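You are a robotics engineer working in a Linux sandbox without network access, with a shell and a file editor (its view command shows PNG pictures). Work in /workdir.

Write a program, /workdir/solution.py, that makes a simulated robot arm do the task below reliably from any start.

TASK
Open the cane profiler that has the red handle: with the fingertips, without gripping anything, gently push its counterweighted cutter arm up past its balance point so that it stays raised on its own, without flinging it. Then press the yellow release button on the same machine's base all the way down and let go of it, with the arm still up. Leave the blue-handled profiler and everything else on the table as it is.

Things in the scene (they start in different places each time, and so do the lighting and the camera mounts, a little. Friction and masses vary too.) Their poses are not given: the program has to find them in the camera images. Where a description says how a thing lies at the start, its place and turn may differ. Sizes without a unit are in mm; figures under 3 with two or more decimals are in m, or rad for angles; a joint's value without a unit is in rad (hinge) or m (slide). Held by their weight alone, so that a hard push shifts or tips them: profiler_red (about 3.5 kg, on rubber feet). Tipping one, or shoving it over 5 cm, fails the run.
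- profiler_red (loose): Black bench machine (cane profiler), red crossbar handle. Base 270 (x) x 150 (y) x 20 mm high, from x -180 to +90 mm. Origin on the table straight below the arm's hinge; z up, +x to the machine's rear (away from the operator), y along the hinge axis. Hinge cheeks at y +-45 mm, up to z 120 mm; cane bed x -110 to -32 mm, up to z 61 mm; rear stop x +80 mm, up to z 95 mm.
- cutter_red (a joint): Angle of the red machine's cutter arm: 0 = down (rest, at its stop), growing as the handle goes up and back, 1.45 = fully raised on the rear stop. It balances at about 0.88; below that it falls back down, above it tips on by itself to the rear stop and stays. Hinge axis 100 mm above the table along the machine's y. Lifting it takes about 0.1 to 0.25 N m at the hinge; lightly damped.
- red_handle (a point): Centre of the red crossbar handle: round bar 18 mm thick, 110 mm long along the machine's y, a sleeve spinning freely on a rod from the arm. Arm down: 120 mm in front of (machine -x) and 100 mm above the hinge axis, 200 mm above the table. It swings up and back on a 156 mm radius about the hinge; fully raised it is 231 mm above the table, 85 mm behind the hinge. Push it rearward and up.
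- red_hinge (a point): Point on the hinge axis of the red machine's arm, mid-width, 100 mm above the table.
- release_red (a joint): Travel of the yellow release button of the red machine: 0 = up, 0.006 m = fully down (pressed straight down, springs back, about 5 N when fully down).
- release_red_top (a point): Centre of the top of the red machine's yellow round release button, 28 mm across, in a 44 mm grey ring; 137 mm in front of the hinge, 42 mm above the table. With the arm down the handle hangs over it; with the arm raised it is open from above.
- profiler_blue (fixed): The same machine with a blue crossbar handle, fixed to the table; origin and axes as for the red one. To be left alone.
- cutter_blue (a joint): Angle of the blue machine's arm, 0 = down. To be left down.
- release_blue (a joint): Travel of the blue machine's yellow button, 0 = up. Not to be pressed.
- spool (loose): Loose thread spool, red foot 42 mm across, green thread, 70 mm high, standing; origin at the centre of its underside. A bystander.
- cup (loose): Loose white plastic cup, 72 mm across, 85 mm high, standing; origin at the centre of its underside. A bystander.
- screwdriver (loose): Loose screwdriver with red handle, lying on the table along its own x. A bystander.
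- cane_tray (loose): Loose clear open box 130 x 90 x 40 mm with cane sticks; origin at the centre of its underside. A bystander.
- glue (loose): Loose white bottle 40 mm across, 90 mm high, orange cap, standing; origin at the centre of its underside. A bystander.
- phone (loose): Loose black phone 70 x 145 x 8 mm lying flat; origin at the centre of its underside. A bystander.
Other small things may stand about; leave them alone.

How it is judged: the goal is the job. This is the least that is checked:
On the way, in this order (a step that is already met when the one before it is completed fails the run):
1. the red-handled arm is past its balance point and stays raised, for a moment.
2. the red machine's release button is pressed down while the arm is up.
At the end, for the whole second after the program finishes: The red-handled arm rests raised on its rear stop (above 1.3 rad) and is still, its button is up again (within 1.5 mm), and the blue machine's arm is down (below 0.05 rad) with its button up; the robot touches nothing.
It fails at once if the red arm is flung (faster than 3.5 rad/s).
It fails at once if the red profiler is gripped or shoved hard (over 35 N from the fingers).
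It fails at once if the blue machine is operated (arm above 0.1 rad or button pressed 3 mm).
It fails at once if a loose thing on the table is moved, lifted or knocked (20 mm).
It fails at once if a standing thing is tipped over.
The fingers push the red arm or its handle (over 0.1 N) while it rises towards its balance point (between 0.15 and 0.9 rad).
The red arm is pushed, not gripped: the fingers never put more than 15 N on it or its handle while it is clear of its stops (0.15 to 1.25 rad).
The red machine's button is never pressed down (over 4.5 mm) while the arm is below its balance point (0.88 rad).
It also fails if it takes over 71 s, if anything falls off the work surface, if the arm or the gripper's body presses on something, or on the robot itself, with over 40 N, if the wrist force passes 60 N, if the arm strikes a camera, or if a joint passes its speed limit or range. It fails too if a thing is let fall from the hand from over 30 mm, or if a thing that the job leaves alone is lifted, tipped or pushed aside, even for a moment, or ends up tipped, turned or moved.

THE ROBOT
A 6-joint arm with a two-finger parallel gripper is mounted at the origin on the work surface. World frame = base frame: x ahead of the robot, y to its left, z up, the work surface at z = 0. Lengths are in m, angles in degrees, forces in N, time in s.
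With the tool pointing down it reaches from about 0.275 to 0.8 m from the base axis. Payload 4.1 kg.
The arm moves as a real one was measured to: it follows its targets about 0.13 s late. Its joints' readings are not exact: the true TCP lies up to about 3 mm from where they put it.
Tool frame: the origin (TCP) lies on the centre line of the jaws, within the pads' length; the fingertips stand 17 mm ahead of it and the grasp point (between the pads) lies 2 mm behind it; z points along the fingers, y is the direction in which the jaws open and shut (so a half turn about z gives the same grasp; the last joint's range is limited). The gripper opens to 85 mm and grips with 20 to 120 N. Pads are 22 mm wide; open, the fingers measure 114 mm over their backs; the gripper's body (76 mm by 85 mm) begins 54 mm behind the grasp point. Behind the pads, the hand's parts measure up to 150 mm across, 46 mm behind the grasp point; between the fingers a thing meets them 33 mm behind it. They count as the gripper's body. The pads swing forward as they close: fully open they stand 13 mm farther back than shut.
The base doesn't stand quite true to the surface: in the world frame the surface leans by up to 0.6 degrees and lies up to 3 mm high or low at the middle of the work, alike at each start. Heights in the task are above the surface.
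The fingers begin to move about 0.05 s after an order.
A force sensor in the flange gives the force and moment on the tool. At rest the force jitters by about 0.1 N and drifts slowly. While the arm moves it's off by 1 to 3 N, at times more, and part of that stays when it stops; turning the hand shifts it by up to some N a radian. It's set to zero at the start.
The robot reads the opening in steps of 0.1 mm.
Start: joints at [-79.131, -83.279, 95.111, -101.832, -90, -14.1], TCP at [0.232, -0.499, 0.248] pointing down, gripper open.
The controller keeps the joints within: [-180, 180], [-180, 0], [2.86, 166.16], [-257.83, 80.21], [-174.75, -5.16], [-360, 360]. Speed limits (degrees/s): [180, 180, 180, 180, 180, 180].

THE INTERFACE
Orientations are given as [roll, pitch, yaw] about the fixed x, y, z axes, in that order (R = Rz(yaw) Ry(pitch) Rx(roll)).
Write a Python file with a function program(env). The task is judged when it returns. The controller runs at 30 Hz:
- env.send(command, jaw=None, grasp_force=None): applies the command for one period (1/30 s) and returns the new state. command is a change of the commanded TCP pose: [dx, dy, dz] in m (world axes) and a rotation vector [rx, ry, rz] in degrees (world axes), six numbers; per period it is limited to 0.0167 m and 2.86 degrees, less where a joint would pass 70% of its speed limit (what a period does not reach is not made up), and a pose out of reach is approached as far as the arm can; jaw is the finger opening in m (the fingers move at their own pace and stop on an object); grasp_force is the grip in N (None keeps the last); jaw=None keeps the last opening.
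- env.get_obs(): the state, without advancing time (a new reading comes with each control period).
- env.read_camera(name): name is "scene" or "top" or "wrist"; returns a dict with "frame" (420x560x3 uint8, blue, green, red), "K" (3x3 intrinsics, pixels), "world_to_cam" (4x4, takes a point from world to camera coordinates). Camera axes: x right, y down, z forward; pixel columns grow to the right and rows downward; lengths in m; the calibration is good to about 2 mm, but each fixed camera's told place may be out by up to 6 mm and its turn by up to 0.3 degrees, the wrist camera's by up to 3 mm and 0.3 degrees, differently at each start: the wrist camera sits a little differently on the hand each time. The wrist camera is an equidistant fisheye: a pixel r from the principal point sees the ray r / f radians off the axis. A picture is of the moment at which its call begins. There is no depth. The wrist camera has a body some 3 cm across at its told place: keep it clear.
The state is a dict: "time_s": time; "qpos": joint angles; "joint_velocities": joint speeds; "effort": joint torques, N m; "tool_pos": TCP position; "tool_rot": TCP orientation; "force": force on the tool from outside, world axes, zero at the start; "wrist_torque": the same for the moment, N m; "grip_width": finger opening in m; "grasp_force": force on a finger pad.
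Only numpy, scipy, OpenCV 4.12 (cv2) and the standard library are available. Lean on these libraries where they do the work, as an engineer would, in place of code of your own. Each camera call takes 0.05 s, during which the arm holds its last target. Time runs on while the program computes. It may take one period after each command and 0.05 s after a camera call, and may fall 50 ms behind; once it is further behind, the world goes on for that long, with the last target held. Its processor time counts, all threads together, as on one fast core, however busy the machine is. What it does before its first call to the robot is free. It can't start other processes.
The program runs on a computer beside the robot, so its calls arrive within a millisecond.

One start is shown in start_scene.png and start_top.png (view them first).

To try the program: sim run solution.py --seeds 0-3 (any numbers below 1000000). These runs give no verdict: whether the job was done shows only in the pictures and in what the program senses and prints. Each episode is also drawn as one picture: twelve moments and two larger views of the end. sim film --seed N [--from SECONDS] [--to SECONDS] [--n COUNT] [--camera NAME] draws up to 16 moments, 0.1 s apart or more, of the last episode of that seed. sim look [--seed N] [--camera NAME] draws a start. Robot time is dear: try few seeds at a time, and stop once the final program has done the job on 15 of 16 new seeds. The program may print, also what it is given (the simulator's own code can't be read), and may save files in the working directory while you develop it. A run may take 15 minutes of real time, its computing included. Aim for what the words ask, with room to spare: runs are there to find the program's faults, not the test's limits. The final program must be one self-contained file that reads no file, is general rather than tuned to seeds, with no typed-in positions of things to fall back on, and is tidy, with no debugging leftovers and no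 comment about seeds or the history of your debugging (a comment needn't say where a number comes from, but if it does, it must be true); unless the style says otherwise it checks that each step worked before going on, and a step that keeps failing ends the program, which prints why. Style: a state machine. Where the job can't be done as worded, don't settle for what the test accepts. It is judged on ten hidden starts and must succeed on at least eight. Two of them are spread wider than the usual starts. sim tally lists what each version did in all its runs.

View /workdir/start_scene.png

View /workdir/start_top.png

```bash
cd /workdir; ls -la; sim --help; sim run --help; sim look --help; sim film --help; nproc; python3 -c "import cv2,scipy;print(cv2.__version__)"
```

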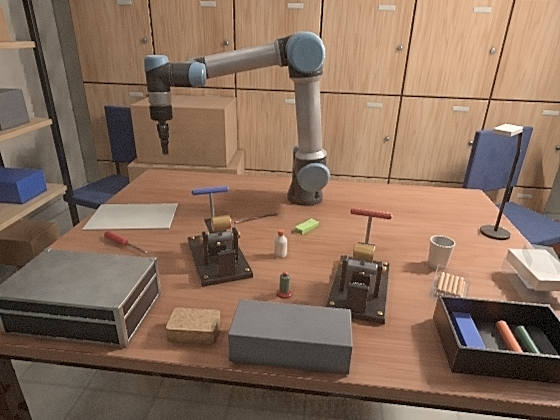

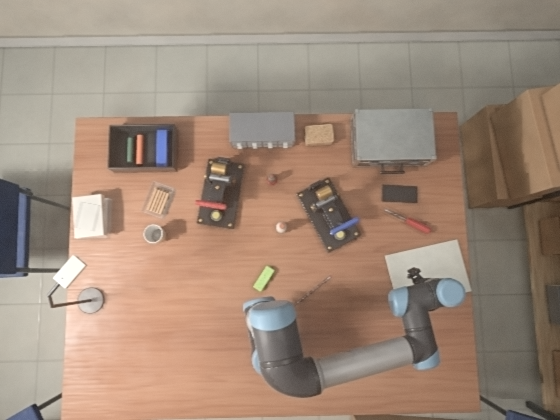

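```text
total 664
drwxr-xr-x  3 agent agent   4096 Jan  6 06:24 .
drwxr-xr-x 23 root  root    4096 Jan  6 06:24 ..
drwxr-xr-x  2 agent agent   4096 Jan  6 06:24 pics
-rw-r--r--  1 agent agent 383656 Jan  1  1970 start_scene.png
-rw-r--r--  1 agent agent 280131 Jan  1  1970 start_top.png
usage: sim [-h] {run,look,film,tally} ...

positional arguments:
  {run,look,film,tally}

options:
  -h, --help            show this help message and exit
usage: sim run [-h] [--seeds SEEDS] [--film] program

positional arguments:
  program

options:
  -h, --help     show this help message and exit
  --seeds SEEDS
  --film
usage: sim look [-h] [--seed SEED] [--camera CAMERA]

options:
  -h, --help       show this help message and exit
  --seed SEED
  --camera CAMERA
usage: sim film [-h] [--seed SEED] [--from START] [--to STOP] [--n N]
                [--camera CAMERA]

options:
  -h, --help       show this help message and exit
  --seed SEED
  --from START
  --to STOP
  --n N
  --camera CAMERA
4
4.12.0
```

```bash
cd /workdir; for s in 0 1 2 3 4 5; do sim look --seed $s --camera top; done; sim look --seed 0; sim look --seed 0 --camera wrist; ls pics
```

```text
picture: /workdir/pics/look_1.png
picture: /workdir/pics/look_2.png
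picture: /workdir/pics/look_3.png
picture: /workdir/pics/look_4.png
picture: /workdir/pics/look_5.png
picture: /workdir/pics/look_6.png
picture: /workdir/pics/look_7.png
picture: /workdir/pics/look_8.png
look_1.png
look_2.png
look_3.png
look_4.png
look_5.png
look_6.png
look_7.png
look_8.png
```

```bash
cd /workdir; python3 -c "
import cv2,numpy as np
I=[cv2.imread(f'pics/look_{i}.png') for i in range(1,9)]
print([i.shape for i in I])
I=[cv2.resize(i,(560,420)) for i in I]
cv2.imwrite('m.png',np.vstack([np.hstack(I[0:3]),np.hstack(I[3:6]),np.hstack([I[6],I[7],I[7]*0])]))"
```

View /workdir/m.png

```text
[(420, 560, 3), (420, 560, 3), (420, 560, 3), (420, 560, 3), (420, 560, 3), (420, 560, 3), (420, 560, 3), (420, 560, 3)]
```

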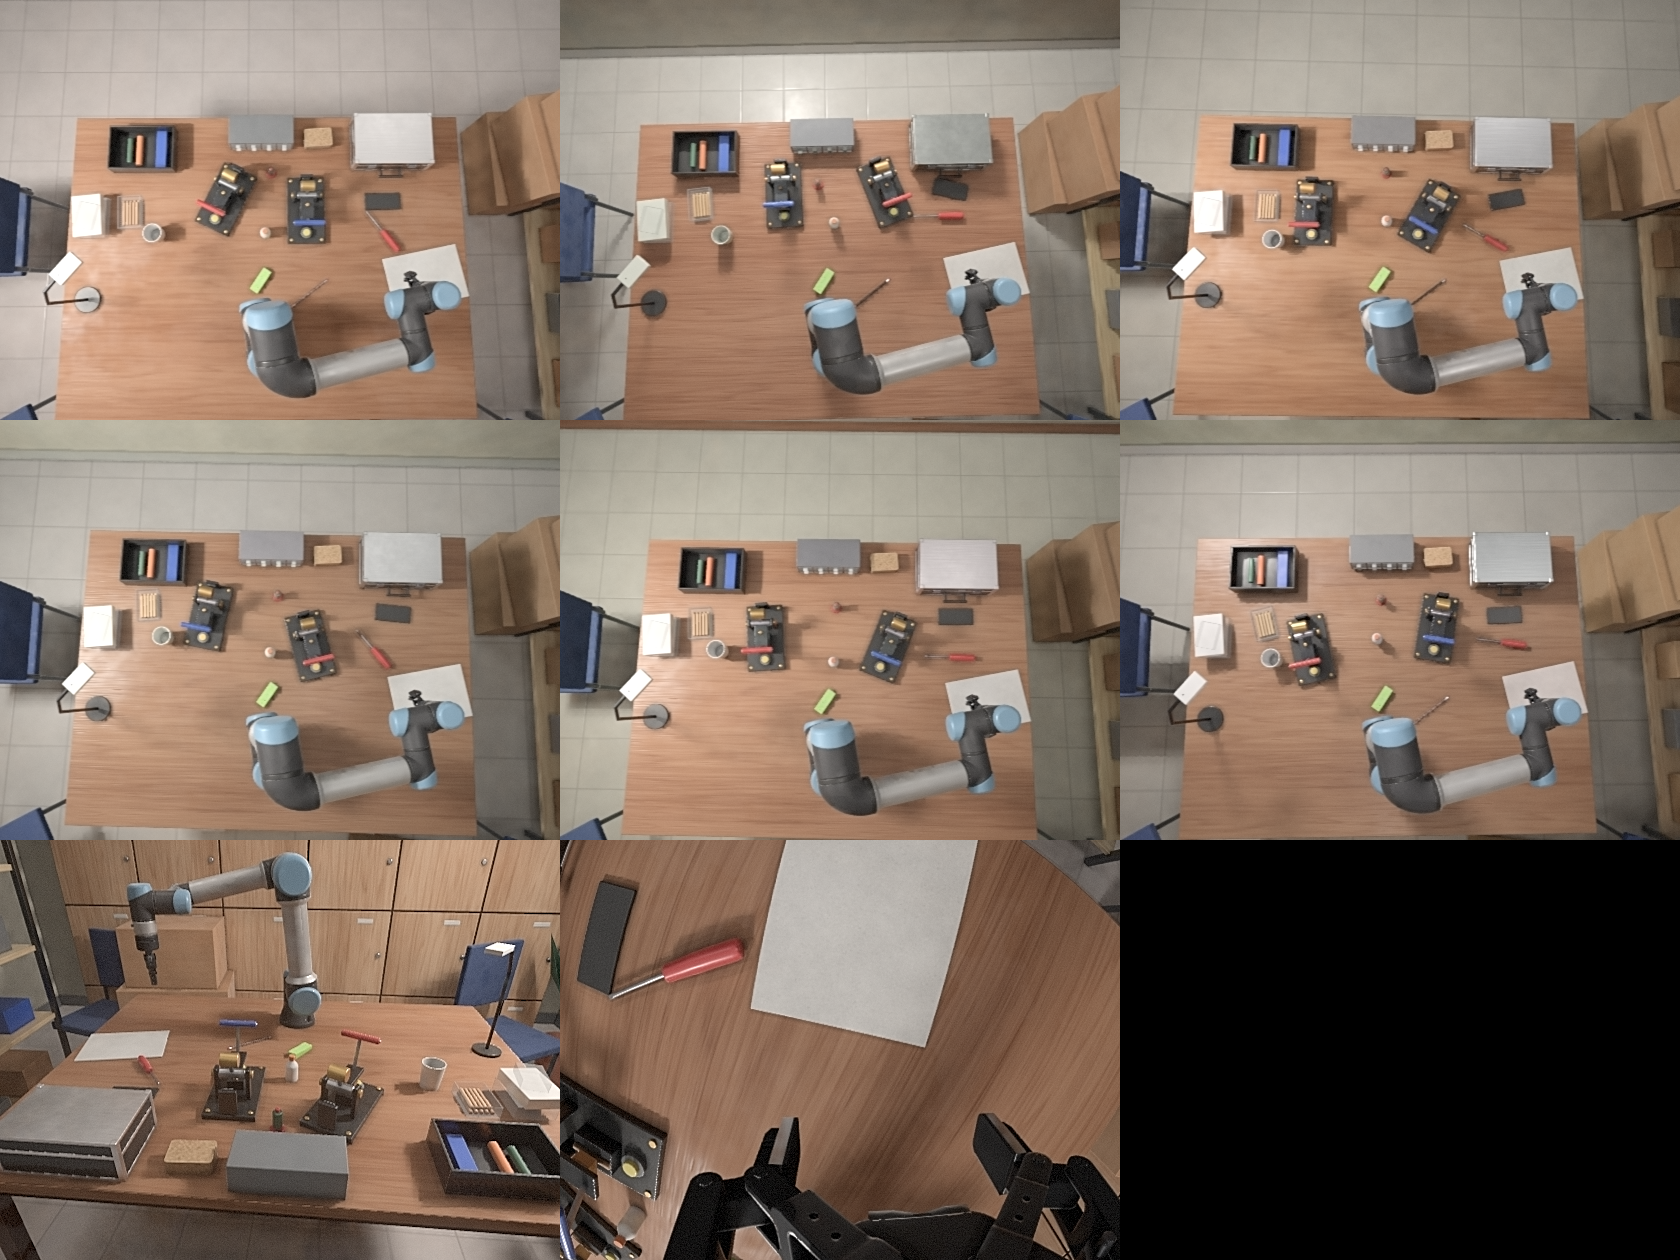

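```bash
cd /workdir; mkdir -p d; cat > probe.py <<'E'
import numpy as np, pickle, time
def program(env):
    o=env.get_obs(); print(o)
    c={n:env.read_camera(n) for n in ("scene","top","wrist")}
    for n in c: print(n,c[n]['K'],np.linalg.inv(c[n]['world_to_cam']).round(3))
    pickle.dump((o,c),open(f'/workdir/d/p_{time.time():.2f}.pkl','wb'))
E
sim run probe.py --seeds 0-1; ls d
```

```text
seed 0: ran (1.45 s)
  peaks (forces smoothed over 0.04 s; joint_speed as a share of its limit): {'wrist_N': 0.01, 'joint_speed': 0.0}
  printed:
    {'time_s': 0.0, 'qpos': array([ -79.13143027,  -83.27941552,   95.11145236, -101.83155975,
            -90.00021046,  -14.1009497 ]), 'joint_velocities': array([ 0.09380732, -0.0475458 , -0.19011243, -0.04282882, -0.16294427,
           -0.00457052]), 'effort': array([ 2.30806801e-01, -2.83250219e+01, -2.26347687e+01, -2.50499309e+00,
            6.26712770e-03,  1.43605065e-03]), 'tool_pos': array([ 0.23217267, -0.4985712 ,  0.24830186]), 'tool_rot': array([ 1.79999912e+02,  5.13988903e-04, -6.50304806e+01]), 'force': array([0., 0., 0.]), 'wrist_torque': array([-4.54392508e-05, -6.39344776e-04,  3.86746304e-04]), 'grasp_force': 0.0, 'grip_width': 0.085396}
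    scene [[397.60314299   0.         277.67678597]
     [  0.         397.60314299 214.92971897]
     [  0.           0.           1.        ]] [[-8.700e-02  4.820e-01 -8.720e-01  1.539e+00]
     [ 9.960e-01  4.100e-02 -7.700e-02  5.700e-02]
     [-1.000e-03 -8.750e-01 -4.830e-01  7.000e-01]
     [ 0.000e+00  0.000e+00  0.000e+00  1.000e+00]]
    top [[428.17928606   0.         278.9062126 ]
     [  0.         428.17928606 211.52817345]
     [  0.           0.           1.        ]] [[-0.007 -0.988  0.155  0.28 ]
     [-1.     0.006 -0.01  -0.032]
     [ 0.009 -0.155 -0.988  1.723]
     [ 0.     0.     0.     1.   ]]
    wrist [[325.1922621    0.         280.56897352]
     [  0.         325.1922621  212.00328108]
     [  0.           0.           1.        ]] [[-0.907 -0.401 -0.133  0.287]
     [-0.422  0.86   0.286 -0.562]
     [-0.     0.315 -0.949  0.374]
     [ 0.     0.     0.     1.   ]]
seed 1: ran (1.45 s)
  peaks (forces smoothed over 0.04 s; joint_speed as a share of its limit): {'wrist_N': 0.01, 'joint_speed': 0.0}
  printed:
    {'time_s': 0.0, 'qpos': array([ -79.13143027,  -83.27941552,   95.11076481, -101.83224729,
            -90.00021046,  -14.10026216]), 'joint_velocities': array([-0.0222852 ,  0.03429133, -0.1653519 ,  0.02005407,  0.160105  ,
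            0.14191158]), 'effort': array([ 2.31585823e-01, -2.83297327e+01, -2.26329907e+01, -2.50445959e+00,
            1.02368511e-02,  3.34444183e-03]), 'tool_pos': array([ 0.23217401, -0.49857819,  0.24830886]), 'tool_rot': array([ 1.79999577e+02, -8.19680374e-04, -6.50311681e+01]), 'force': array([0., 0., 0.]), 'wrist_torque': array([0.00741037, 0.00493996, 0.00279231]), 'grasp_force': 0.0, 'grip_width': 0.085396}
    scene [[397.60314299   0.         277.67678597]
     [  0.         397.60314299 214.92971897]
     [  0.           0.           1.        ]] [[-5.900e-02  4.620e-01 -8.850e-01  1.542e+00]
     [ 9.980e-01  2.600e-02 -5.300e-02  3.300e-02]
     [-1.000e-03 -8.860e-01 -4.630e-01  6.640e-01]
     [ 0.000e+00  0.000e+00  0.000e+00  1.000e+00]]
    top [[428.17928606   0.         278.9062126 ]
     [  0.         428.17928606 211.52817345]
     [  0.           0.           1.        ]] [[-0.02  -0.987  0.16   0.262]
     [-1.     0.019 -0.008 -0.021]
     [ 0.005 -0.16  -0.987  1.745]
     [ 0.     0.     0.     1.   ]]
    wrist [[325.1922621    0.         280.56897352]
     [  0.         325.1922621  212.00328108]
     [  0.           0.           1.        ]] [[-0.907 -0.401 -0.133  0.287]
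     [-0.422  0.86   0.286 -0.562]
     [-0.     0.315 -0.949  0.374]
     [ 0.     0.     0.     1.   ]]
2 run
p_1799216701.08.pkl
p_1799216701.62.pkl
```

```bash
cd /workdir; cat > v.py <<'E'
import cv2,numpy as np,pickle,glob
rows=[]
for f in sorted(glob.glob('d/p_*')):
    o,c=pickle.load(open(f,'rb'))
    t=c['top']['frame'][140:260,170:410]; s=c['scene']['frame'][160:320,180:420]
    rows.append(np.vstack([cv2.resize(t,None,fx=4,fy=4,interpolation=cv2.INTER_CUBIC),cv2.resize(s,None,fx=4,fy=4,interpolation=cv2.INTER_CUBIC)]))
cv2.imwrite('m.png',np.hstack(rows))
for i in range(1,7):
    im=cv2.imread(f'pics/look_{i}.png'); h=cv2.cvtColor(im,cv2.COLOR_BGR2HSV)
    m=(((h[...,0]<=4)|(h[...,0]>=170))&(h[...,1]>100)&(h[...,2]>60)).astype(np.uint8)
    n,l,st,ce=cv2.connectedComponentsWithStats(m)
    print(i,'table',np.median(h[300:380,130:220].reshape(-1,3),0),[(ce[k].round(),st[k,4],np.median(h[l==k],0)) for k in range(1,n) if st[k,4]>25])
E
python3 v.py
```

View /workdir/m.png

```text
1 table [ 12. 100. 202.] [(array([210., 207.]), np.int32(153), array([  2., 113., 211.])), (array([390., 240.]), np.int32(154), array([  2. , 131. , 197.5]))]
2 table [ 11. 102. 166.] [(array([337., 200.]), np.int32(136), array([  2., 122., 156.])), (array([391., 215.]), np.int32(150), array([  2.5, 134. , 196. ]))]
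3 table [ 12. 104. 187.] [(array([183., 225.]), np.int32(123), array([  1., 112., 199.])), (array([375., 243.]), np.int32(123), array([  3., 138., 163.]))]
4 table [ 12.  93. 182.] [(array([381., 237.]), np.int32(150), array([  2., 130., 179.])), (array([320., 239.]), np.int32(160), array([  1., 114., 177.]))]
5 table [ 12.  96. 191.] [(array([197., 230.]), np.int32(161), array([  2., 117., 195.])), (array([402., 237.]), np.int32(132), array([  3., 141., 167.]))]
6 table [ 12.  97. 159.] [(array([393., 223.]), np.int32(148), array([  2., 133., 165.])), (array([185., 244.]), np.int32(98), array([  1.5, 119. , 166.5]))]
```

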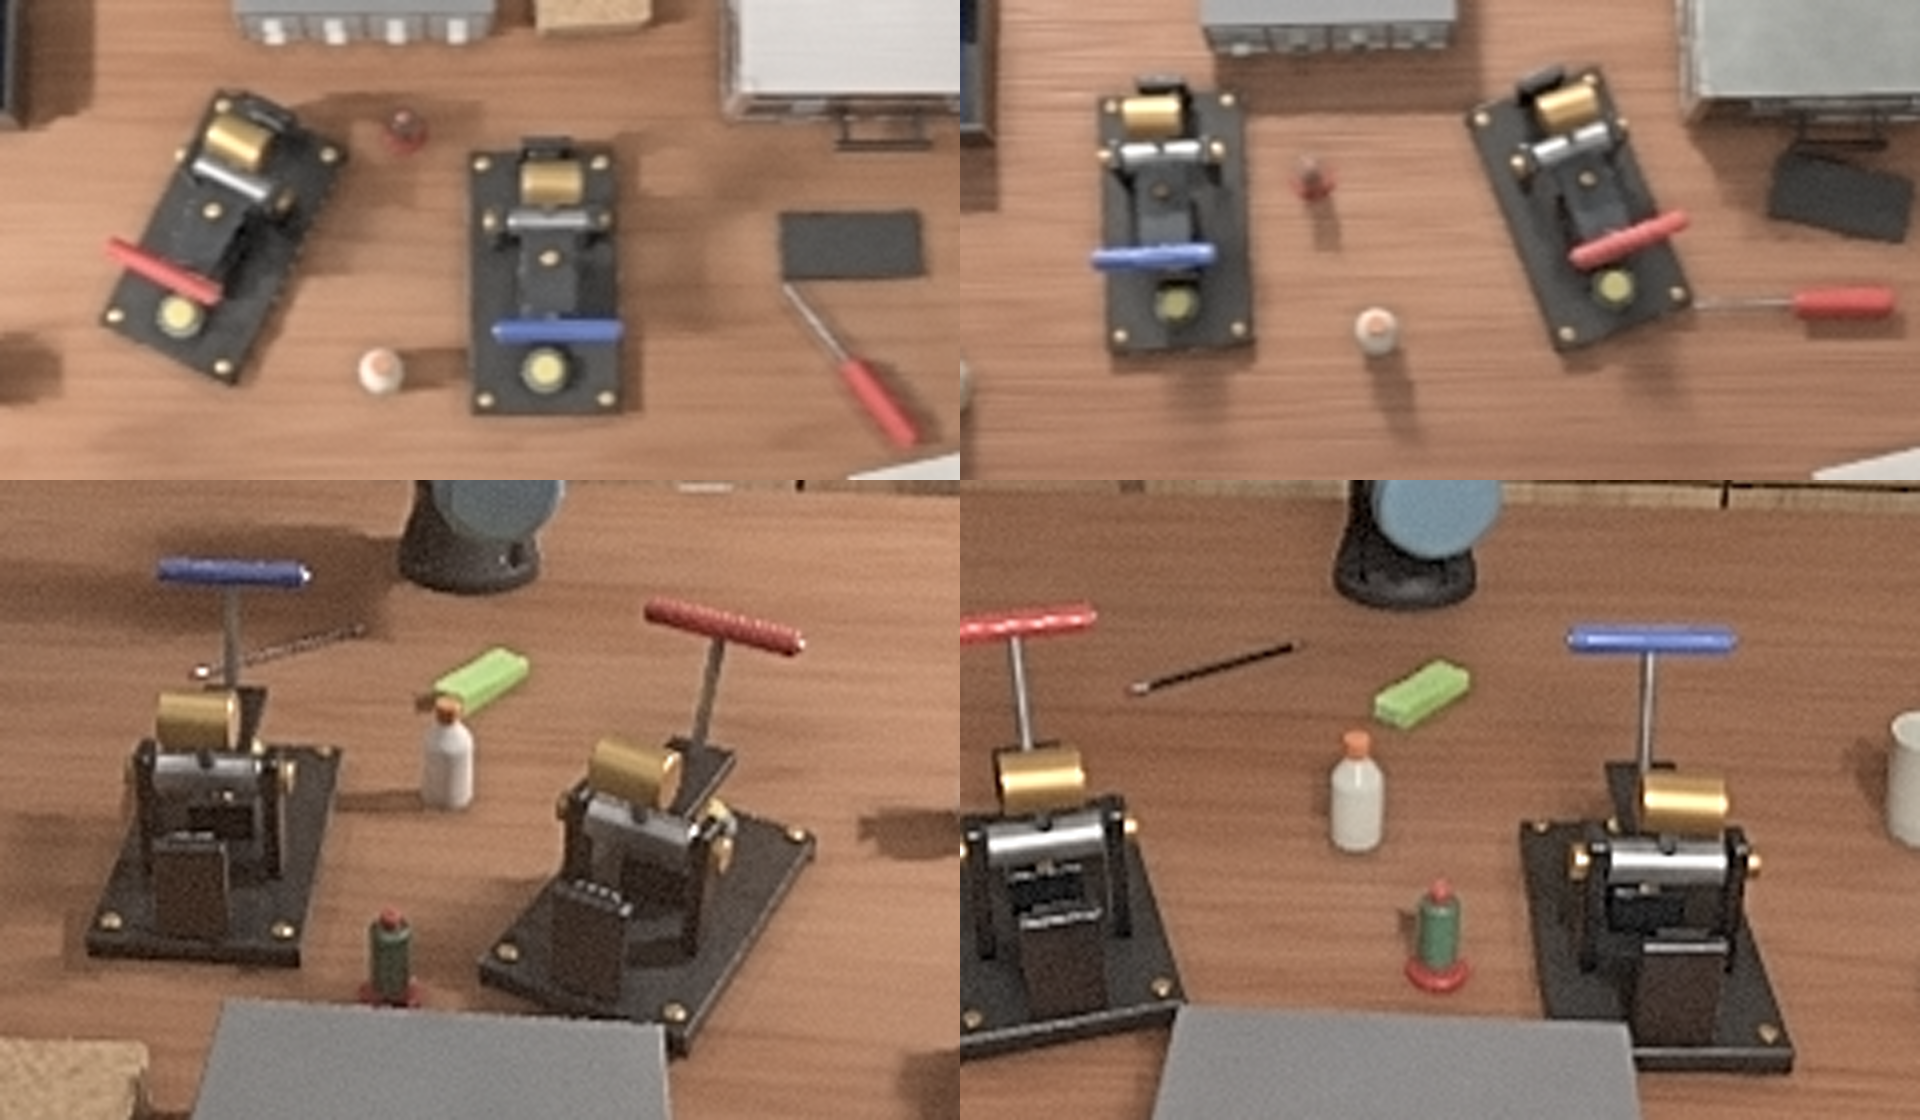

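```bash
cd /workdir; cat > probe2.py <<'E'
import numpy as np, pickle, time, cv2
from scipy.spatial.transform import Rotation as Rot
def rays(c,px):
    K=c['K'];p=(np.asarray(px,float)-K[:2,2])/K[0,0]
    T=np.linalg.inv(c['world_to_cam']);return T[:3,3],np.c_[p,np.ones(len(p))]@T[:3,:3].T
def proj(c,P):
    q=P@c['world_to_cam'][:3,:3].T+c['world_to_cam'][:3,3];return q[:,:2]/q[:,2:]*c['K'][0,0]+c['K'][:2,2]
def red(im):
    h=cv2.cvtColor(im,cv2.COLOR_BGR2HSV);return (((h[...,0]<=5)|(h[...,0]>=170))&(h[...,1]>80)&(h[...,2]>50)).astype(np.uint8)
def program(env):
    top,sc=env.read_camera('top'),env.read_camera('scene')
    n,l,st,ce=cv2.connectedComponentsWithStats(red(top['frame']));ms=cv2.dilate(red(sc['frame']),np.ones((7,7)))
    best=(0,)
    for k in range(1,n):
        if not 50<st[k,4]<400: continue
        o,d=rays(top,np.argwhere(l==k)[:,::-1]);P=o+d*((0.2-o[2])/d[:,2:])
        uv=proj(sc,P).round().astype(int).clip(0,[559,419]);s=ms[uv[:,1],uv[:,0]].mean()
        if s>best[0]: best=(s,P)
    P=best[1];c=P.mean(0);a=np.linalg.svd(P-c)[2][0];x=np.array([a[1],-a[0],0]);x*=np.sign(x[0]);yaw=np.arctan2(x[1],x[0])
    print(best[0],c,np.degrees(yaw))
    o=env.get_obs();S=dict(p=o['tool_pos'].copy(),y=o['tool_rot'][2])
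    def move(p,y,T,jaw=None):
        N=int(T*30);p0,y0=S['p'],S['y'];s0=0
        for i in range(1,N+1):
            u=i/N;s=u*u*(3-2*u);env.send(list((p-p0)*(s-s0))+[0,0,(y-y0)*(s-s0)],jaw=jaw,grasp_force=20);s0=s
        S.update(p=p,y=y)
        for i in range(12): o=env.send([0]*6)
        print(o['time_s'],o['tool_pos']-p,o['tool_rot'],o['qpos'].round(),o['force'].round(2),o['grip_width'])
        return o
    Y=np.degrees(yaw)-180;org=c+0.12*x;org[2]=0;yv=np.array([-x[1],x[0],0]);Z=np.array([0,0,1.])
    move(S['p']+[0,0,.1],S['y'],1,0.0)
    V=[]
    for (a,b,z,T,dy) in [(-.13,0,.33,3.5,0),(-.13,0,.26,1,0),(-.20,0.0,.25,1,0),(-.17,0.11,.25,1.2,50),(-.13,0,.28,1.3,0)]:
        o=move(org+a*x+b*yv+z*Z,Y-dy,T);V.append((o,env.read_camera('wrist')))
    pickle.dump((org,yaw,V,top,sc),open(f'/workdir/d/w_{time.time():.2f}.pkl','wb'))
E
sim run probe2.py --seeds 0-1
cat > v.py <<'E'
import cv2,numpy as np,pickle,glob
I=[]
for f in sorted(glob.glob('d/w_*')):
    org,yaw,V,top,sc=pickle.load(open(f,'rb')); I+=[v[1]['frame'] for v in V[:4]]
I=[cv2.resize(i,None,fx=1.5,fy=1.5,interpolation=cv2.INTER_CUBIC) for i in I]
cv2.imwrite('m.png',np.vstack([np.hstack(I[0:2]),np.hstack(I[2:4]),np.hstack(I[4:6])]))
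E
python3 v.py
```

View /workdir/m.png

```text
seed 0: ran (13.05 s)
  peaks (forces smoothed over 0.04 s; joint_speed as a share of its limit): {'wrist_N': 0.58, 'joint_speed': 0.59}
  printed:
    0.8523809523809524 [0.53446663 0.19633264 0.2       ] -25.20197849839019
    1.5 [-5.49224973e-06 -5.34150025e-06 -1.05707747e-05] [ 1.79999577e+02 -8.19675299e-04 -6.50304806e+01] [-79. -84.  82. -87. -90. -14.] [-0.24  0.16 -0.43] 0.0
    5.4 [-9.30962827e-06 -4.28119109e-06 -4.36178632e-06] [-1.79999567e+02 -2.90722827e-04  1.54800208e+02] [  7. -83.  82. -90. -90. 212.] [  0.77 -11.13  -0.31] 0.0
    6.85 [-5.03985041e-06 -6.47853432e-07  1.71626598e-06] [ 1.79999852e+02 -6.58236289e-04  1.54797458e+02] [   7.  -82.   92. -100.  -90.  212.] [  1.53 -10.26   0.26] 0.0
    8.3 [ 8.05836319e-06 -6.88436399e-06 -5.25535814e-07] [-1.79999957e+02  2.94487050e-04  1.54798145e+02] [  11.  -88.  100. -102.  -90.  217.] [  2.32 -10.52  -0.22] 0.0
    9.95 [-8.83714048e-06 -2.72066000e-06 -4.43942123e-06] [1.79999777e+02 1.97674383e-04 1.04803681e+02] [ 18. -73.  83. -99. -90. 273.] [ -3.51 -11.97   0.32] 0.0
    11.7 [-4.30482257e-06  6.04913772e-06 -6.98347351e-06] [ 1.79999852e+02 -6.58248733e-04  1.54793332e+02] [  7. -82.  89. -97. -90. 212.] [  1.58 -10.03  -0.9 ] 0.0
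seed 1: ran (13.05 s)
  peaks (forces smoothed over 0.04 s; joint_speed as a share of its limit): {'wrist_N': 0.58, 'joint_speed': 0.4}
  printed:
    0.918918918918919 [ 0.55166241 -0.24343741  0.2       ] 20.082806389672687
    1.5 [-3.11112150e-06 -1.13974054e-07 -1.17707747e-05] [ 1.79998910e+02 -6.52166902e-04 -6.50297930e+01] [-79. -84.  82. -87. -90. -14.] [0.15 0.01 0.14] 0.0
    5.4 [-1.25307645e-05 -3.75686705e-06 -8.43433389e-06] [ 1.79999130e+02 -8.02362127e-04 -1.59916417e+02] [-37. -78.  77. -89. -90. 122.] [-5.62  1.56  0.75] 0.0
    6.85 [-1.01823036e-06  8.85068673e-06 -7.83611434e-08] [ 1.79998761e+02 -2.22137559e-04 -1.59916417e+02] [-37. -77.  86. -99. -90. 122.] [-4.81  1.85  0.65] 0.0
    8.3 [4.60267406e-06 6.43447157e-06 1.46042638e-06] [-1.79999718e+02 -9.61608542e-05 -1.59917792e+02] [ -44.  -84.   95. -102.  -90.  116.] [-4.72  1.53  0.79] 0.0
    9.95 [-1.28231605e-06  4.76693422e-06 -7.08313715e-06] [ 1.79999487e+02 -4.38301912e-04  1.50089120e+02] [ -34.  -91.  103. -102.  -90.  176.] [-6.65  4.28  0.17] 0.0
    11.7 [-1.06302167e-05  1.23424645e-05 -1.11355692e-05] [ 1.79999130e+02 -8.02466520e-04 -1.59921917e+02] [-37. -78.  84. -96. -90. 122.] [-5.43  1.14 -0.09] 0.0
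seed 0 drawn, picture: /workdir/pics/film_4_0.png
seed 1 drawn, picture: /workdir/pics/film_4_1.png
2 run
```

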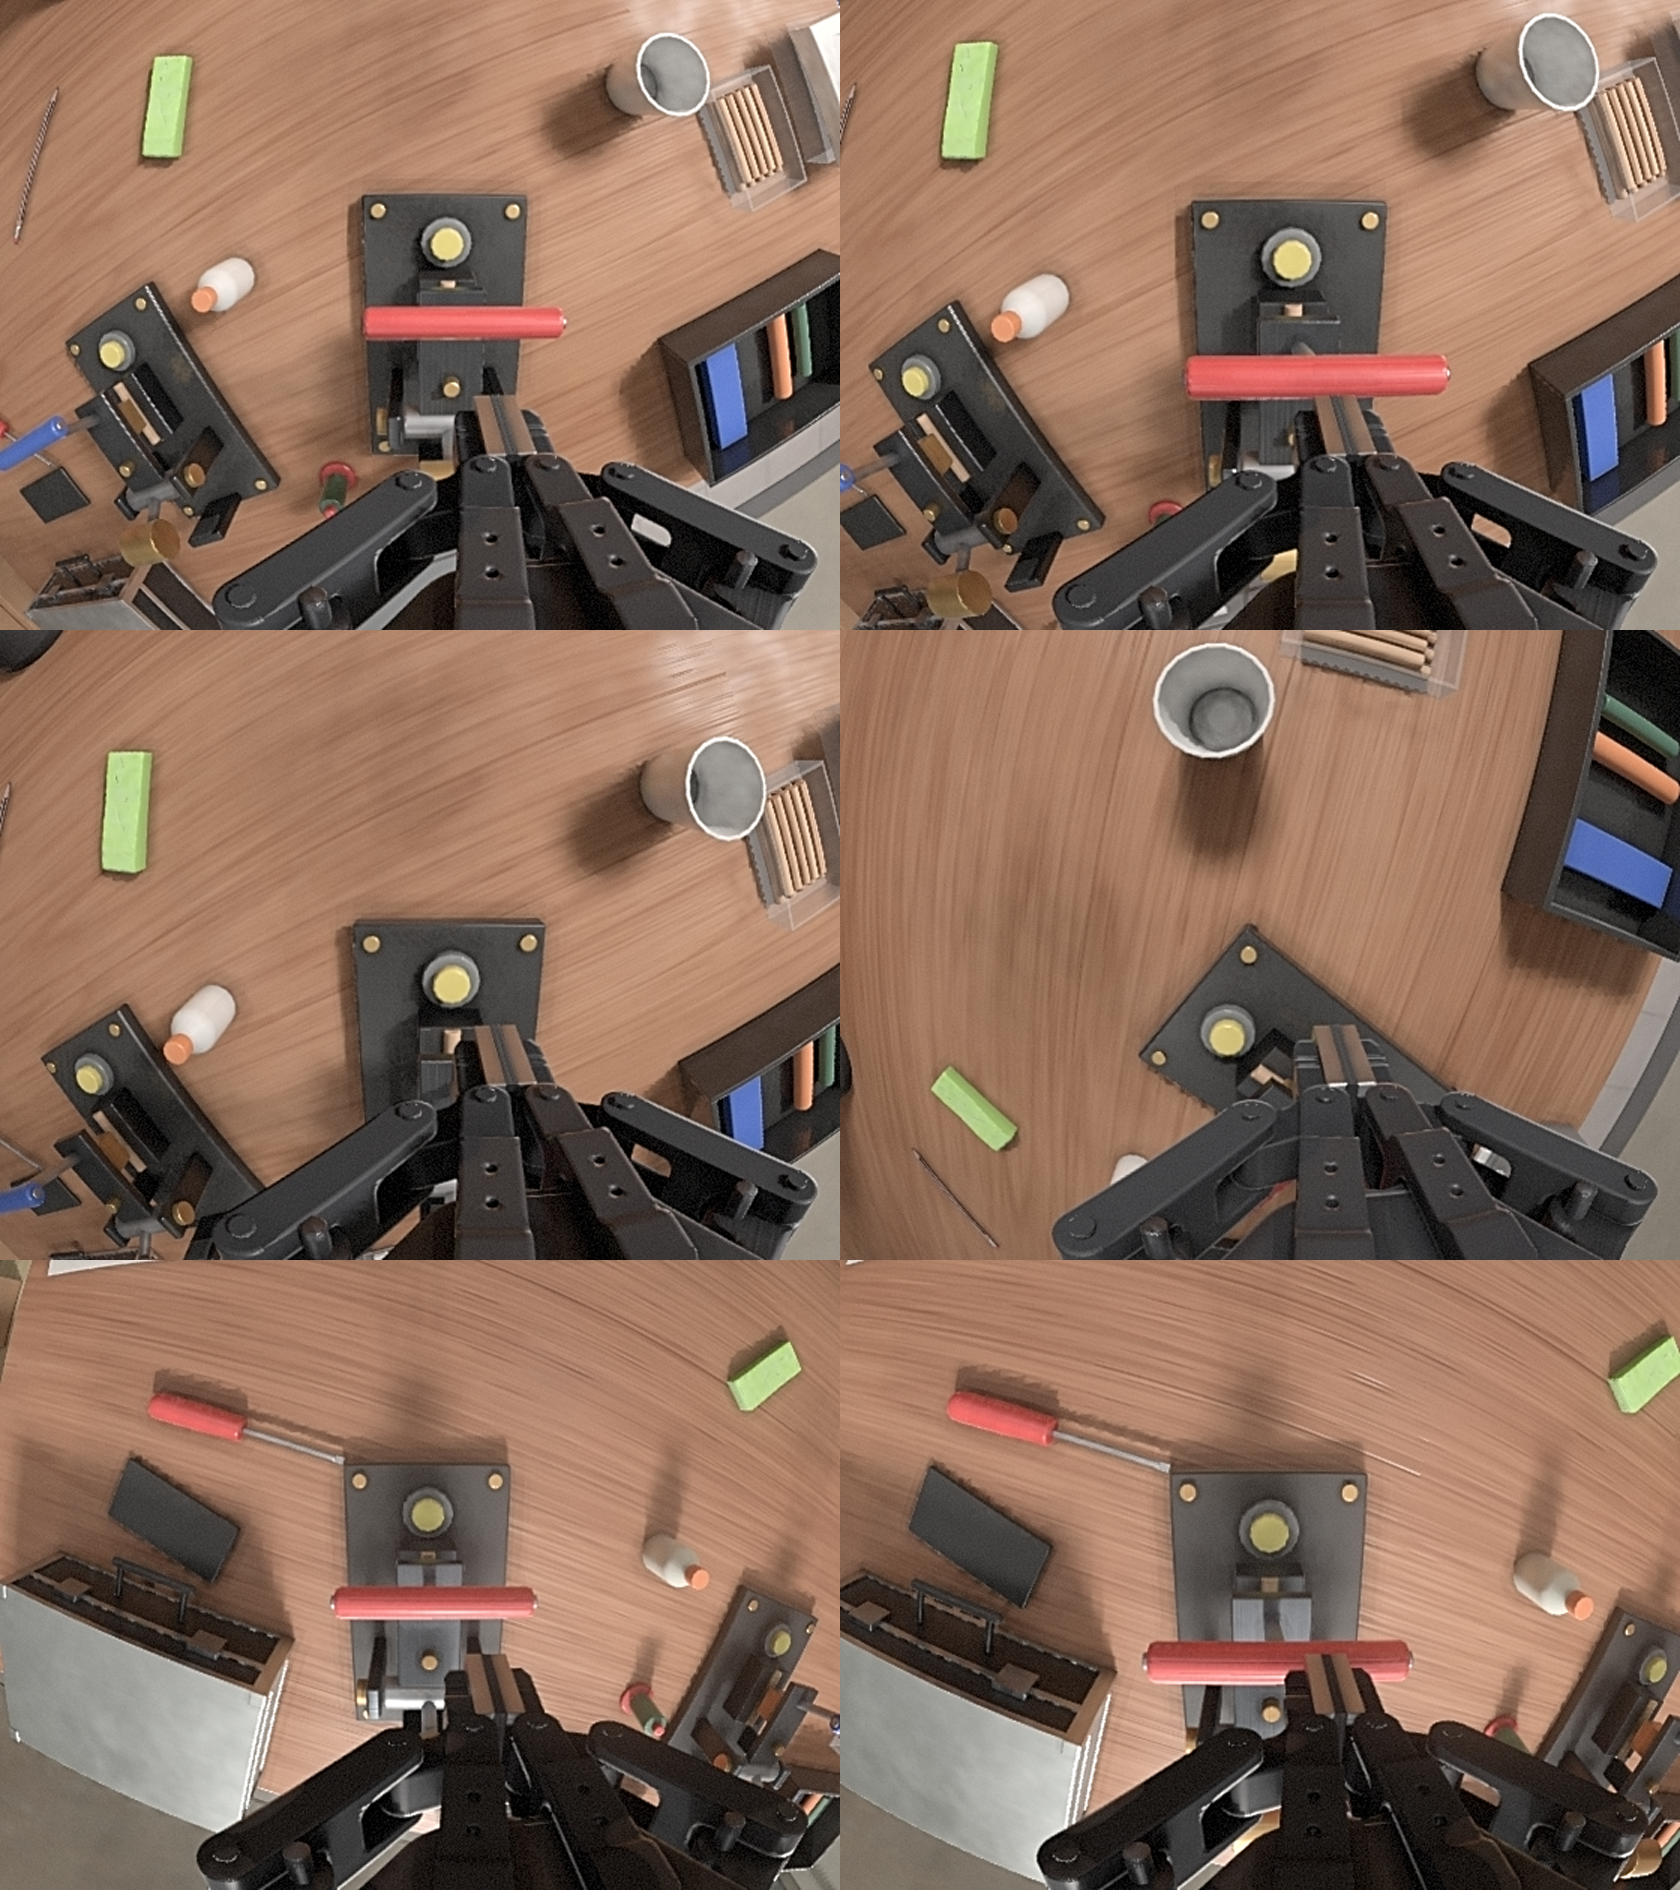

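```bash
cd /workdir; cat > solution.py <<'E'
"""Open the red-handled cane profiler with shut fingertips, then press its release button.

States: LOCATE -> SURVEY -> PUSH -> AIM -> PRESS -> VERIFY -> DONE.
Each state checks its own result. One that fails names the state to try again from; the program
ends, and prints why, when a state has failed MAX_TRIES times or time runs short.

Machine frame: origin on the table below the hinge, x to the rear, y along the hinge, z up.
Lengths are in m and angles in rad, except where a name says degrees.
"""
from collections import Counter, deque
from dataclasses import dataclass

import cv2
import numpy as np
from scipy.spatial.transform import Rotation

# The machine
HINGE_HEIGHT = 0.100
HANDLE_AT_REST = np.array([-0.120, 0.0, 0.200])
HANDLE_LENGTH, HANDLE_RADIUS = 0.110, 0.009
RAISED_ANGLE = 1.45
BUTTON_TOP = np.array([-0.137, 0.0, 0.042])
BUTTON_RADIUS, BUTTON_TRAVEL = 0.014, 0.006

# The robot
RATE = 30
TIP_AHEAD = 0.017           # fingertips beyond the TCP
PAD_HALF_WIDTH = 0.011
UP = np.array([0.0, 0.0, 1.0])

# Travelling and looking
TRAVEL_HEIGHT = 0.32        # TCP height at which the hand clears both machines
TRAVEL_SPEED = 0.25         # m/s, mean
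TURN_SPEED_DEG = 50.0       # deg/s, mean
AIM_TURNS_DEG = (120.0, 60.0, 0.0)
HOVER_GAP = 0.070           # fingertips above the button, with all of it still in view

# Pushing the arm
PUSH_SIDE = 0.025           # along the handle, so that the fingertips miss the rod
PUSH_DEPTH = 0.014          # fingertips below the handle's axis
PUSH_RUN_UP = 0.018
PUSH_FAST, PUSH_SLOW = 0.25, 0.10   # rad/s, below and above SLOW_ANGLE
SLOW_ANGLE = 0.75
PUSH_ENDS = (1.02, 1.15, 1.28)      # pushed on to the next one only if the arm has not tipped
GUARD_FORCE = 10.0          # N

# Pressing the button
HEIGHT_DOUBT = 0.010        # how far the button may be from its nominal height
PRESS_SPEED = 0.003         # m/s
PRESS_FORCE = 12.0          # N, well above the button's spring

MAX_TRIES = 3
LAST_RETRY_TIME = 50.0      # s


class StepFailed(Exception):
    """A state did not reach its aim; `resume` is the state to try again from."""

    def __init__(self, reason, resume):
        super().__init__(reason)
        self.resume = resume


# ---------------------------------------------------------------- geometry

def handle_centre(angle):
    """Centre of the handle in the machine frame at an arm angle."""
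    hinge = HINGE_HEIGHT * UP
    return hinge + Rotation.from_euler("y", angle).apply(HANDLE_AT_REST - hinge)


def pushing_point(angle):
    """TCP in the machine frame with the pads' edges against the front of the handle."""
    return handle_centre(angle) + [-HANDLE_RADIUS - PAD_HALF_WIDTH, PUSH_SIDE, TIP_AHEAD - PUSH_DEPTH]


@dataclass
class Machine:
    origin: np.ndarray
    yaw: float

    @classmethod
    def through(cls, local, world, yaw):
        """The machine, turned by `yaw`, whose point `local` lies at `world`."""
        return cls(world - Rotation.from_euler("z", yaw).apply(local), yaw)

    def to_world(self, local):
        return self.origin + Rotation.from_euler("z", self.yaw).apply(local)

    def handle_line(self, angle):
        """World points along the handle's axis."""
        along = np.linspace(-0.4, 0.4, 17)[:, None] * [0.0, HANDLE_LENGTH, 0.0]
        return self.to_world(handle_centre(angle) + along)

    @property
    def hand_yaw_deg(self):
        """Hand yaw that keeps the wrist camera on the front side, away from the cutter arm."""
        return np.degrees(self.yaw) - 180.0


# ---------------------------------------------------------------- vision

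class View:
    """One picture with its calibration."""

    def __init__(self, env, name):
        shot = env.read_camera(name)
        self.frame, self.K = shot["frame"], shot["K"]
        self.world_to_cam = shot["world_to_cam"]
        self.fisheye = name == "wrist"

    def project(self, points):
        cam = points @ self.world_to_cam[:3, :3].T + self.world_to_cam[:3, 3]
        model = cv2.fisheye if self.fisheye else cv2
        pixels, _ = model.projectPoints(cam[:, None], np.zeros(3), np.zeros(3), self.K, np.zeros(4))
        return pixels[:, 0]

    def to_plane(self, pixels, height):
        """World points at which the pixels' rays meet a level plane."""
        model = cv2.fisheye if self.fisheye else cv2
        flat = model.undistortPoints(np.asarray(pixels, float)[:, None], self.K, np.zeros(4))[:, 0]
        cam_to_world = np.linalg.inv(self.world_to_cam)
        rays = np.c_[flat, np.ones(len(flat))] @ cam_to_world[:3, :3].T
        eye = cam_to_world[:3, 3]
        return eye + rays * (height - eye[2]) / rays[:, 2:]

    def sample(self, image, points):
        """Values of an image of this view at world points."""
        last = np.array(image.shape[1::-1]) - 1
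        cols, rows = np.clip(np.rint(self.project(points)), 0, last).astype(int).T
        return image[rows, cols]

    def red_mask(self):
        hue, sat, val = cv2.split(cv2.cvtColor(cv2.GaussianBlur(self.frame, (3, 3), 0), cv2.COLOR_BGR2HSV))
        red = ((hue <= 5) | (hue >= 170)) & (sat > 70) & (val > 40)
        return cv2.morphologyEx(red.astype(np.uint8), cv2.MORPH_CLOSE, np.ones((5, 5), np.uint8))

    def red_share(self, points, slack_px):
        """Share of the world points that appear within `slack_px` of something red."""
        kernel = np.ones((2 * slack_px + 1,) * 2, np.uint8)
        return self.sample(cv2.dilate(self.red_mask(), kernel), points).mean()


def blobs(mask, min_area):
    """Pixel coordinates of each large enough connected part of a mask."""
    count, labels, stats, _ = cv2.connectedComponentsWithStats(mask)
    return [np.argwhere(labels == k)[:, ::-1] for k in range(1, count)
            if stats[k, cv2.CC_STAT_AREA] >= min_area]


def handle_candidates(view, min_area):
    """Machine poses, facing either way, for each red blob shaped like the handle at rest."""
    for pixels in blobs(view.red_mask(), min_area):
        points = view.to_plane(pixels, HANDLE_AT_REST[2])
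        mean = points.mean(axis=0)
        axes = np.linalg.svd(points - mean, full_matrices=False)[2][:2]
        spread = (points - mean) @ axes.T
        length, width = np.ptp(spread, axis=0)
        if 0.65 < length / HANDLE_LENGTH < 1.25 and width < 4 * HANDLE_RADIUS:
            centre = mean + (spread.min(axis=0) + spread.max(axis=0)) / 2 @ axes
            for along in (axes[0], -axes[0]):
                yield Machine.through(HANDLE_AT_REST, centre, np.arctan2(-along[0], along[1]))


def find_machine(top, scene):
    """The red bar that both fixed cameras put at handle height, with a black base below it."""
    value = top.frame.max(axis=2)
    dark = value < 0.75 * np.median(value)
    base = np.array([[x, y, 0.02] for x in np.linspace(-0.17, 0.08, 12) for y in (-0.05, 0.0, 0.05)])
    best, best_score = None, 0.3
    for machine in handle_candidates(top, min_area=40):
        score = scene.red_share(machine.handle_line(0.0), 4) * top.sample(dark, machine.to_world(base)).mean()
        if score > best_score:
            best, best_score = machine, score
    return best


def find_button(view, expected):
    """World position of the yellow disc near `expected`, taken to be at that height, or None."""
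    blue, green, red = cv2.split(cv2.GaussianBlur(view.frame, (3, 3), 0).astype(np.float32))
    yellowness = np.minimum(red, green) - blue
    turn = np.linspace(0, 2 * np.pi, 24)
    rim = expected + 2.5 * BUTTON_RADIUS * np.c_[np.cos(turn), np.sin(turn), 0 * turn]
    window = cv2.fillPoly(np.zeros(blue.shape, np.uint8), [np.rint(view.project(rim)).astype(np.int32)], 1) > 0
    if not window.any():
        return None
    level = max(0.55 * np.percentile(yellowness[window], 95), 12.0)
    for pixels in blobs((window & (yellowness > level)).astype(np.uint8), min_area=100):
        points = view.to_plane(pixels, expected[2])
        _, size, _ = cv2.minAreaRect(points[:, :2].astype(np.float32))
        if np.allclose(size, 2 * BUTTON_RADIUS, rtol=0.2):
            return points.mean(axis=0)
    return None


def fit_turn_centre(sightings, turns_deg):
    """Split sightings made at several hand turns into a fixed point and an error that turns with
    the hand, which is that of the camera's mount. Returns the point's xy and the worst misfit."""
    seen = sightings[:, 0] + 1j * sightings[:, 1]
    model = np.c_[np.ones(len(seen)), np.exp(1j * np.radians(turns_deg))]
    fit = np.linalg.lstsq(model, seen, rcond=None)[0]
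    return np.array([fit[0].real, fit[0].imag]), np.abs(model @ fit - seen).max()


# ---------------------------------------------------------------- motion

class Hand:
    """The shut gripper, pointing down, and its commanded position and yaw."""

    def __init__(self, env):
        self.env = env
        self.obs = env.get_obs()
        self.target = np.array(self.obs["tool_pos"], float)
        self.yaw_deg = float(self.obs["tool_rot"][2])
        self.forces = deque([self.obs["force"]], maxlen=3)

    @property
    def force(self):
        return np.mean(self.forces, axis=0)

    def step(self, target, yaw_deg=None):
        turn = 0.0 if yaw_deg is None else yaw_deg - self.yaw_deg
        self.obs = self.env.send([*(target - self.target), 0.0, 0.0, turn], jaw=0.0, grasp_force=20.0)
        self.target, self.yaw_deg = np.array(target), self.yaw_deg + turn
        self.forces.append(self.obs["force"])

    def hold(self, seconds):
        for _ in range(round(seconds * RATE)):
            self.step(self.target)

    def move(self, goal, yaw_deg=None, speed=TRAVEL_SPEED, guarded=False):
        """Smooth straight move. A guarded one stops and returns False if it meets something."""
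        start, start_yaw, rest_force = self.target, self.yaw_deg, self.force
        turn = 0.0 if yaw_deg is None else yaw_deg - start_yaw
        seconds = max(np.linalg.norm(goal - start) / speed, abs(turn) / TURN_SPEED_DEG, 0.5)
        for u in np.linspace(0.0, 1.0, round(seconds * RATE) + 1)[1:]:
            share = u * u * (3 - 2 * u)
            self.step(start + share * (goal - start), start_yaw + share * turn)
            if guarded and np.linalg.norm(self.force - rest_force) > GUARD_FORCE:
                return False
        return True

    def settle_at(self, goal, yaw_deg):
        """Move through free space and come to rest, making up what the controller left out."""
        for _ in range(MAX_TRIES):
            self.move(goal, yaw_deg)
            self.hold(0.4)
            yaw_error = (self.obs["tool_rot"][2] - yaw_deg + 180.0) % 360.0 - 180.0
            if np.linalg.norm(self.obs["tool_pos"] - goal) < 0.001 and abs(yaw_error) < 0.5:
                return
            self.target, self.yaw_deg = np.array(self.obs["tool_pos"]), yaw_deg + yaw_error
        raise StepFailed(f"the hand cannot reach {np.round(goal, 3)}", "ABORT")

    def rise(self):
        """Straight up to the travel height."""
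        if self.target[2] < TRAVEL_HEIGHT - 0.005:
            self.move(np.r_[self.target[:2], TRAVEL_HEIGHT])


# ---------------------------------------------------------------- the state machine

class Job:
    """One method per state; each returns the next state or raises StepFailed."""

    def __init__(self, env):
        self.env = env
        self.hand = Hand(env)
        self.machine = None
        self.button_before = None

    def run(self):
        states = {"LOCATE": self.locate, "SURVEY": self.survey, "PUSH": self.push,
                  "AIM": self.aim, "PRESS": self.press, "VERIFY": self.verify}
        state, failures = "LOCATE", Counter()
        while state in states:
            try:
                state = states[state]()
            except StepFailed as failure:
                print(f"{state} failed: {failure}")
                failures[state] += 1
                spent = failures[state] >= MAX_TRIES or self.hand.obs["time_s"] > LAST_RETRY_TIME
                if spent or failure.resume == "ABORT":
                    print(f"Giving up in {state}: {failure}")
                    state = "ABORT"
                else:
                    state = failure.resume
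        self.hand.rise()
        self.hand.hold(0.3)
        if state == "DONE":
            print("Done: the arm is up and the button was pressed and let go.")

    def locate(self):
        """Find the red machine roughly with the fixed cameras."""
        machine = find_machine(View(self.env, "top"), View(self.env, "scene"))
        if machine is None:
            self.hand.hold(0.3)
            raise StepFailed("no red handle above a black base in the fixed cameras", "LOCATE")
        self.machine = machine
        return "SURVEY"

    def survey(self):
        """Refine the machine's pose from above with the wrist camera."""
        rough = self.machine
        self.hand.rise()
        self.hand.settle_at(self.above_button(TRAVEL_HEIGHT), rough.hand_yaw_deg)
        view = View(self.env, "wrist")
        matches = [m for m in handle_candidates(view, min_area=500)
                   if np.linalg.norm(m.origin - rough.origin) < 0.06]
        if len(matches) != 1:
            raise StepFailed("the wrist camera does not see the red handle", "SURVEY")
        button = find_button(view, matches[0].to_world(BUTTON_TOP))
        yaw = rough.yaw + np.angle(np.exp(1j * (matches[0].yaw - rough.yaw)))
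        if button is None:
            raise StepFailed("there is no yellow button below the red handle", "SURVEY")
        self.machine = Machine.through(BUTTON_TOP, button, yaw)
        print(f"Red machine at {np.round(self.machine.origin[:2], 3)}, turned {np.degrees(yaw):.1f} deg")
        return "PUSH"

    def push(self):
        """Lead the handle along its arc until the arm tips onto its rear stop by itself."""
        hand, machine = self.hand, self.machine
        start = machine.to_world(pushing_point(0.0) - [PUSH_RUN_UP, 0.0, 0.0])
        hand.settle_at(start + 0.05 * UP, machine.hand_yaw_deg)
        if not (hand.move(start, speed=0.04, guarded=True)
                and hand.move(machine.to_world(pushing_point(0.0)), speed=0.015, guarded=True)):
            hand.move(start + 0.05 * UP, speed=0.05)
            raise StepFailed("the fingers met something on the way to the handle", "SURVEY")

        rest_force, angle, reason = hand.force, 0.0, "the arm did not stay raised"
        for end in PUSH_ENDS:
            angle = self.sweep(angle, end, rest_force)
            if angle < end:
                reason = f"the arm resists at {angle:.2f} rad"
                break
            hand.hold(1.0)
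            if self.arm_is_raised():
                print(f"Arm raised after a push to {angle:.2f} rad")
                return "AIM"
        self.sweep(angle, 0.0)      # lets the arm down gently if it still leans on the fingers
        hand.move(start, speed=0.03)
        raise StepFailed(reason, "AIM" if self.arm_is_raised() else "SURVEY")

    def aim(self):
        """Find the button's centre free of the camera mount's error, and hover over it."""
        hand, machine = self.hand, self.machine
        hand.rise()
        sightings = []
        for turn in AIM_TURNS_DEG:
            hand.settle_at(self.above_button(TRAVEL_HEIGHT), machine.hand_yaw_deg + turn)
            sightings.append(self.sight_button("AIM"))
        centre, misfit = fit_turn_centre(np.array(sightings), AIM_TURNS_DEG)
        if misfit > 0.002:
            raise StepFailed(f"sightings of the button disagree by {1000 * misfit:.1f} mm", "AIM")
        self.machine = Machine.through(BUTTON_TOP, np.r_[centre, BUTTON_TOP[2]], machine.yaw)
        if not self.arm_is_raised():
            raise StepFailed("the arm is no longer raised", "SURVEY")
        if not hand.move(self.tips_over_button(HOVER_GAP), speed=0.12, guarded=True):
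            raise StepFailed("the hand met something above the button", "AIM")
        hand.hold(0.4)
        self.button_before = self.sight_button("AIM")
        return "PRESS"

    def press(self):
        """Creep down until the button bottoms out, dwell, and lift off."""
        hand = self.hand
        pressed = False
        if hand.move(self.tips_over_button(HEIGHT_DOUBT), speed=0.05, guarded=True):
            hand.hold(0.4)
            rest_force = hand.force
            lowest = self.tips_over_button(-BUTTON_TRAVEL - HEIGHT_DOUBT)[2]
            while hand.target[2] > lowest and not pressed:
                hand.step(hand.target - PRESS_SPEED / RATE * UP)
                pressed = hand.obs["force"][2] - rest_force[2] > PRESS_FORCE
            hand.hold(0.5)
            print(f"Pressed with {hand.force[2] - rest_force[2]:.1f} N, "
                  f"fingertips at z = {1000 * (hand.obs['tool_pos'][2] - TIP_AHEAD):.1f} mm")
        hand.move(hand.target + 2 * BUTTON_TRAVEL * UP, speed=0.02)
        hand.move(self.tips_over_button(HOVER_GAP), speed=0.1)
        hand.hold(0.4)
        if not pressed:
            raise StepFailed("the button's lower stop was not felt", "AIM")
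        return "VERIFY"

    def verify(self):
        """The button must look as it did before the press, and the arm must still be up."""
        shift = np.linalg.norm(self.sight_button("VERIFY") - self.button_before)
        print(f"Button shift {1000 * shift:.2f} mm")
        if shift > 0.001:
            raise StepFailed("the button has not come back up", "PRESS")
        if not self.arm_is_raised():
            raise StepFailed("the arm is no longer raised", "SURVEY")
        return "DONE"

    def sweep(self, angle, end, rest_force=None):
        """Follow the handle's arc to `end`; returns the angle reached. Given the force at rest,
        it stops short when the arm resists."""
        while angle != end:
            speed = np.interp(angle, [0.0, 0.1, SLOW_ANGLE - 0.1, SLOW_ANGLE],
                              [PUSH_SLOW, PUSH_FAST, PUSH_FAST, PUSH_SLOW])
            angle = float(np.clip(end, angle - speed / RATE, angle + speed / RATE))
            self.hand.step(self.machine.to_world(pushing_point(angle)))
            if rest_force is not None and np.linalg.norm(self.hand.force - rest_force) > GUARD_FORCE:
                break
        return angle

    def arm_is_raised(self):
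        """Whether the scene camera shows the handle where the rear stop holds it."""
        return View(self.env, "scene").red_share(self.machine.handle_line(RAISED_ANGLE), 3) > 0.7

    def sight_button(self, resume):
        button = find_button(View(self.env, "wrist"), self.machine.to_world(BUTTON_TOP))
        if button is None:
            raise StepFailed("the wrist camera does not see the button", resume)
        return button

    def above_button(self, height):
        return np.r_[self.machine.to_world(BUTTON_TOP)[:2], height]

    def tips_over_button(self, gap):
        return self.above_button(BUTTON_TOP[2] + gap + TIP_AHEAD)


def program(env):
    Job(env).run()
E
cat > t.py <<'E'
import pickle,glob,numpy as np,time
from solution import *
class E:
    def __init__(s,c): s.c=c
    def read_camera(s,n): return s.c
for f in sorted(glob.glob('d/w_*')):
    org,yaw,V,top,sc=pickle.load(open(f,'rb'))
    t=time.time();m=find_machine(View(E(top),'top'),View(E(sc),'scene'));print(m,org,yaw,time.time()-t)
    for o,c in V:
        v=View(E(c),'wrist');t=time.time()
        print([(x.to_world(BUTTON_TOP).round(4),round(x.yaw,3)) for x in handle_candidates(v,500) if np.linalg.norm(x.origin-org)<.06],find_button(v,m.to_world(BUTTON_TOP)),time.time()-t)
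E
python3 t.py
cat > dev.py <<'E'
import pickle,time,numpy as np
ns={'__name__':'builtins'};exec(open('/workdir/solution.py').read(),ns)
class W:
    def __init__(s,e): s.e=e;s.log=[];s.shots=[];s.fall=[];s.n=0
    def get_obs(s): return s.e.get_obs()
    def send(s,c,**k):
        o=s.e.send(c,**k);s.log.append((np.array(c),o))
        if s.watch and s.watch():
            s.fall.append((s.e.get_obs()['time_s'],s.e.read_camera('scene')))
        return o
    def read_camera(s,n):
        t=s.e.get_obs()['time_s'];c=s.e.read_camera(n);s.shots.append((t,n,c));return c
def program(env):
    w=W(env);w.watch=None;j=ns['Job'](w)
    orig=j.sweep
    def sweep(a,e,r=None):
        x=orig(a,e,r)
        if WATCH:
            for i in range(25): w.fall.append((env.get_obs()['time_s'],env.read_camera('scene')))
        return x
    j.sweep=sweep
    try: j.run()
    finally: pickle.dump(dict(log=w.log,shots=w.shots,fall=w.fall,m=(j.machine.origin,j.machine.yaw)),open(f'/workdir/d/r_{time.time():.2f}.pkl','wb'))
WATCH=True
E
```

```text
Machine(origin=array([6.44468016e-01, 1.46860489e-01, 4.71844785e-16]), yaw=np.float64(-0.4147111927568959)) [0.64304411 0.14523537 0.        ] -0.43985750281372527 0.019986391067504883
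[(array([0.5163, 0.2062, 0.042 ]), np.float64(-0.437))] [0.51520522 0.20387309 0.042     ] 0.0062367916107177734
[(array([0.5171, 0.2065, 0.042 ]), np.float64(-0.437))] [0.51499371 0.2042939  0.042     ] 0.005222320556640625
[] [0.51446994 0.20503321 0.042     ] 0.004368782043457031
[] [0.51419537 0.20515141 0.042     ] 0.004401206970214844
[(array([0.5169, 0.2063, 0.042 ]), np.float64(-0.437))] [0.51513914 0.20412263 0.042     ] 0.005723237991333008
None [ 0.66436609 -0.20223207  0.        ] 0.35051109454034374 0.009997129440307617
Traceback (most recent call last):
  File "/workdir/t.py", line 11, in <module>
    print([(x.to_world(BUTTON_TOP).round(4),round(x.yaw,3)) for x in handle_candidates(v,500) if np.linalg.norm(x.origin-org)<.06],find_button(v,m.to_world(BUTTON_TOP)),time.time()-t)
                                                                                                                                                 ^^^^^^^^^^
AttributeError: 'NoneType' object has no attribute 'to_world'
```

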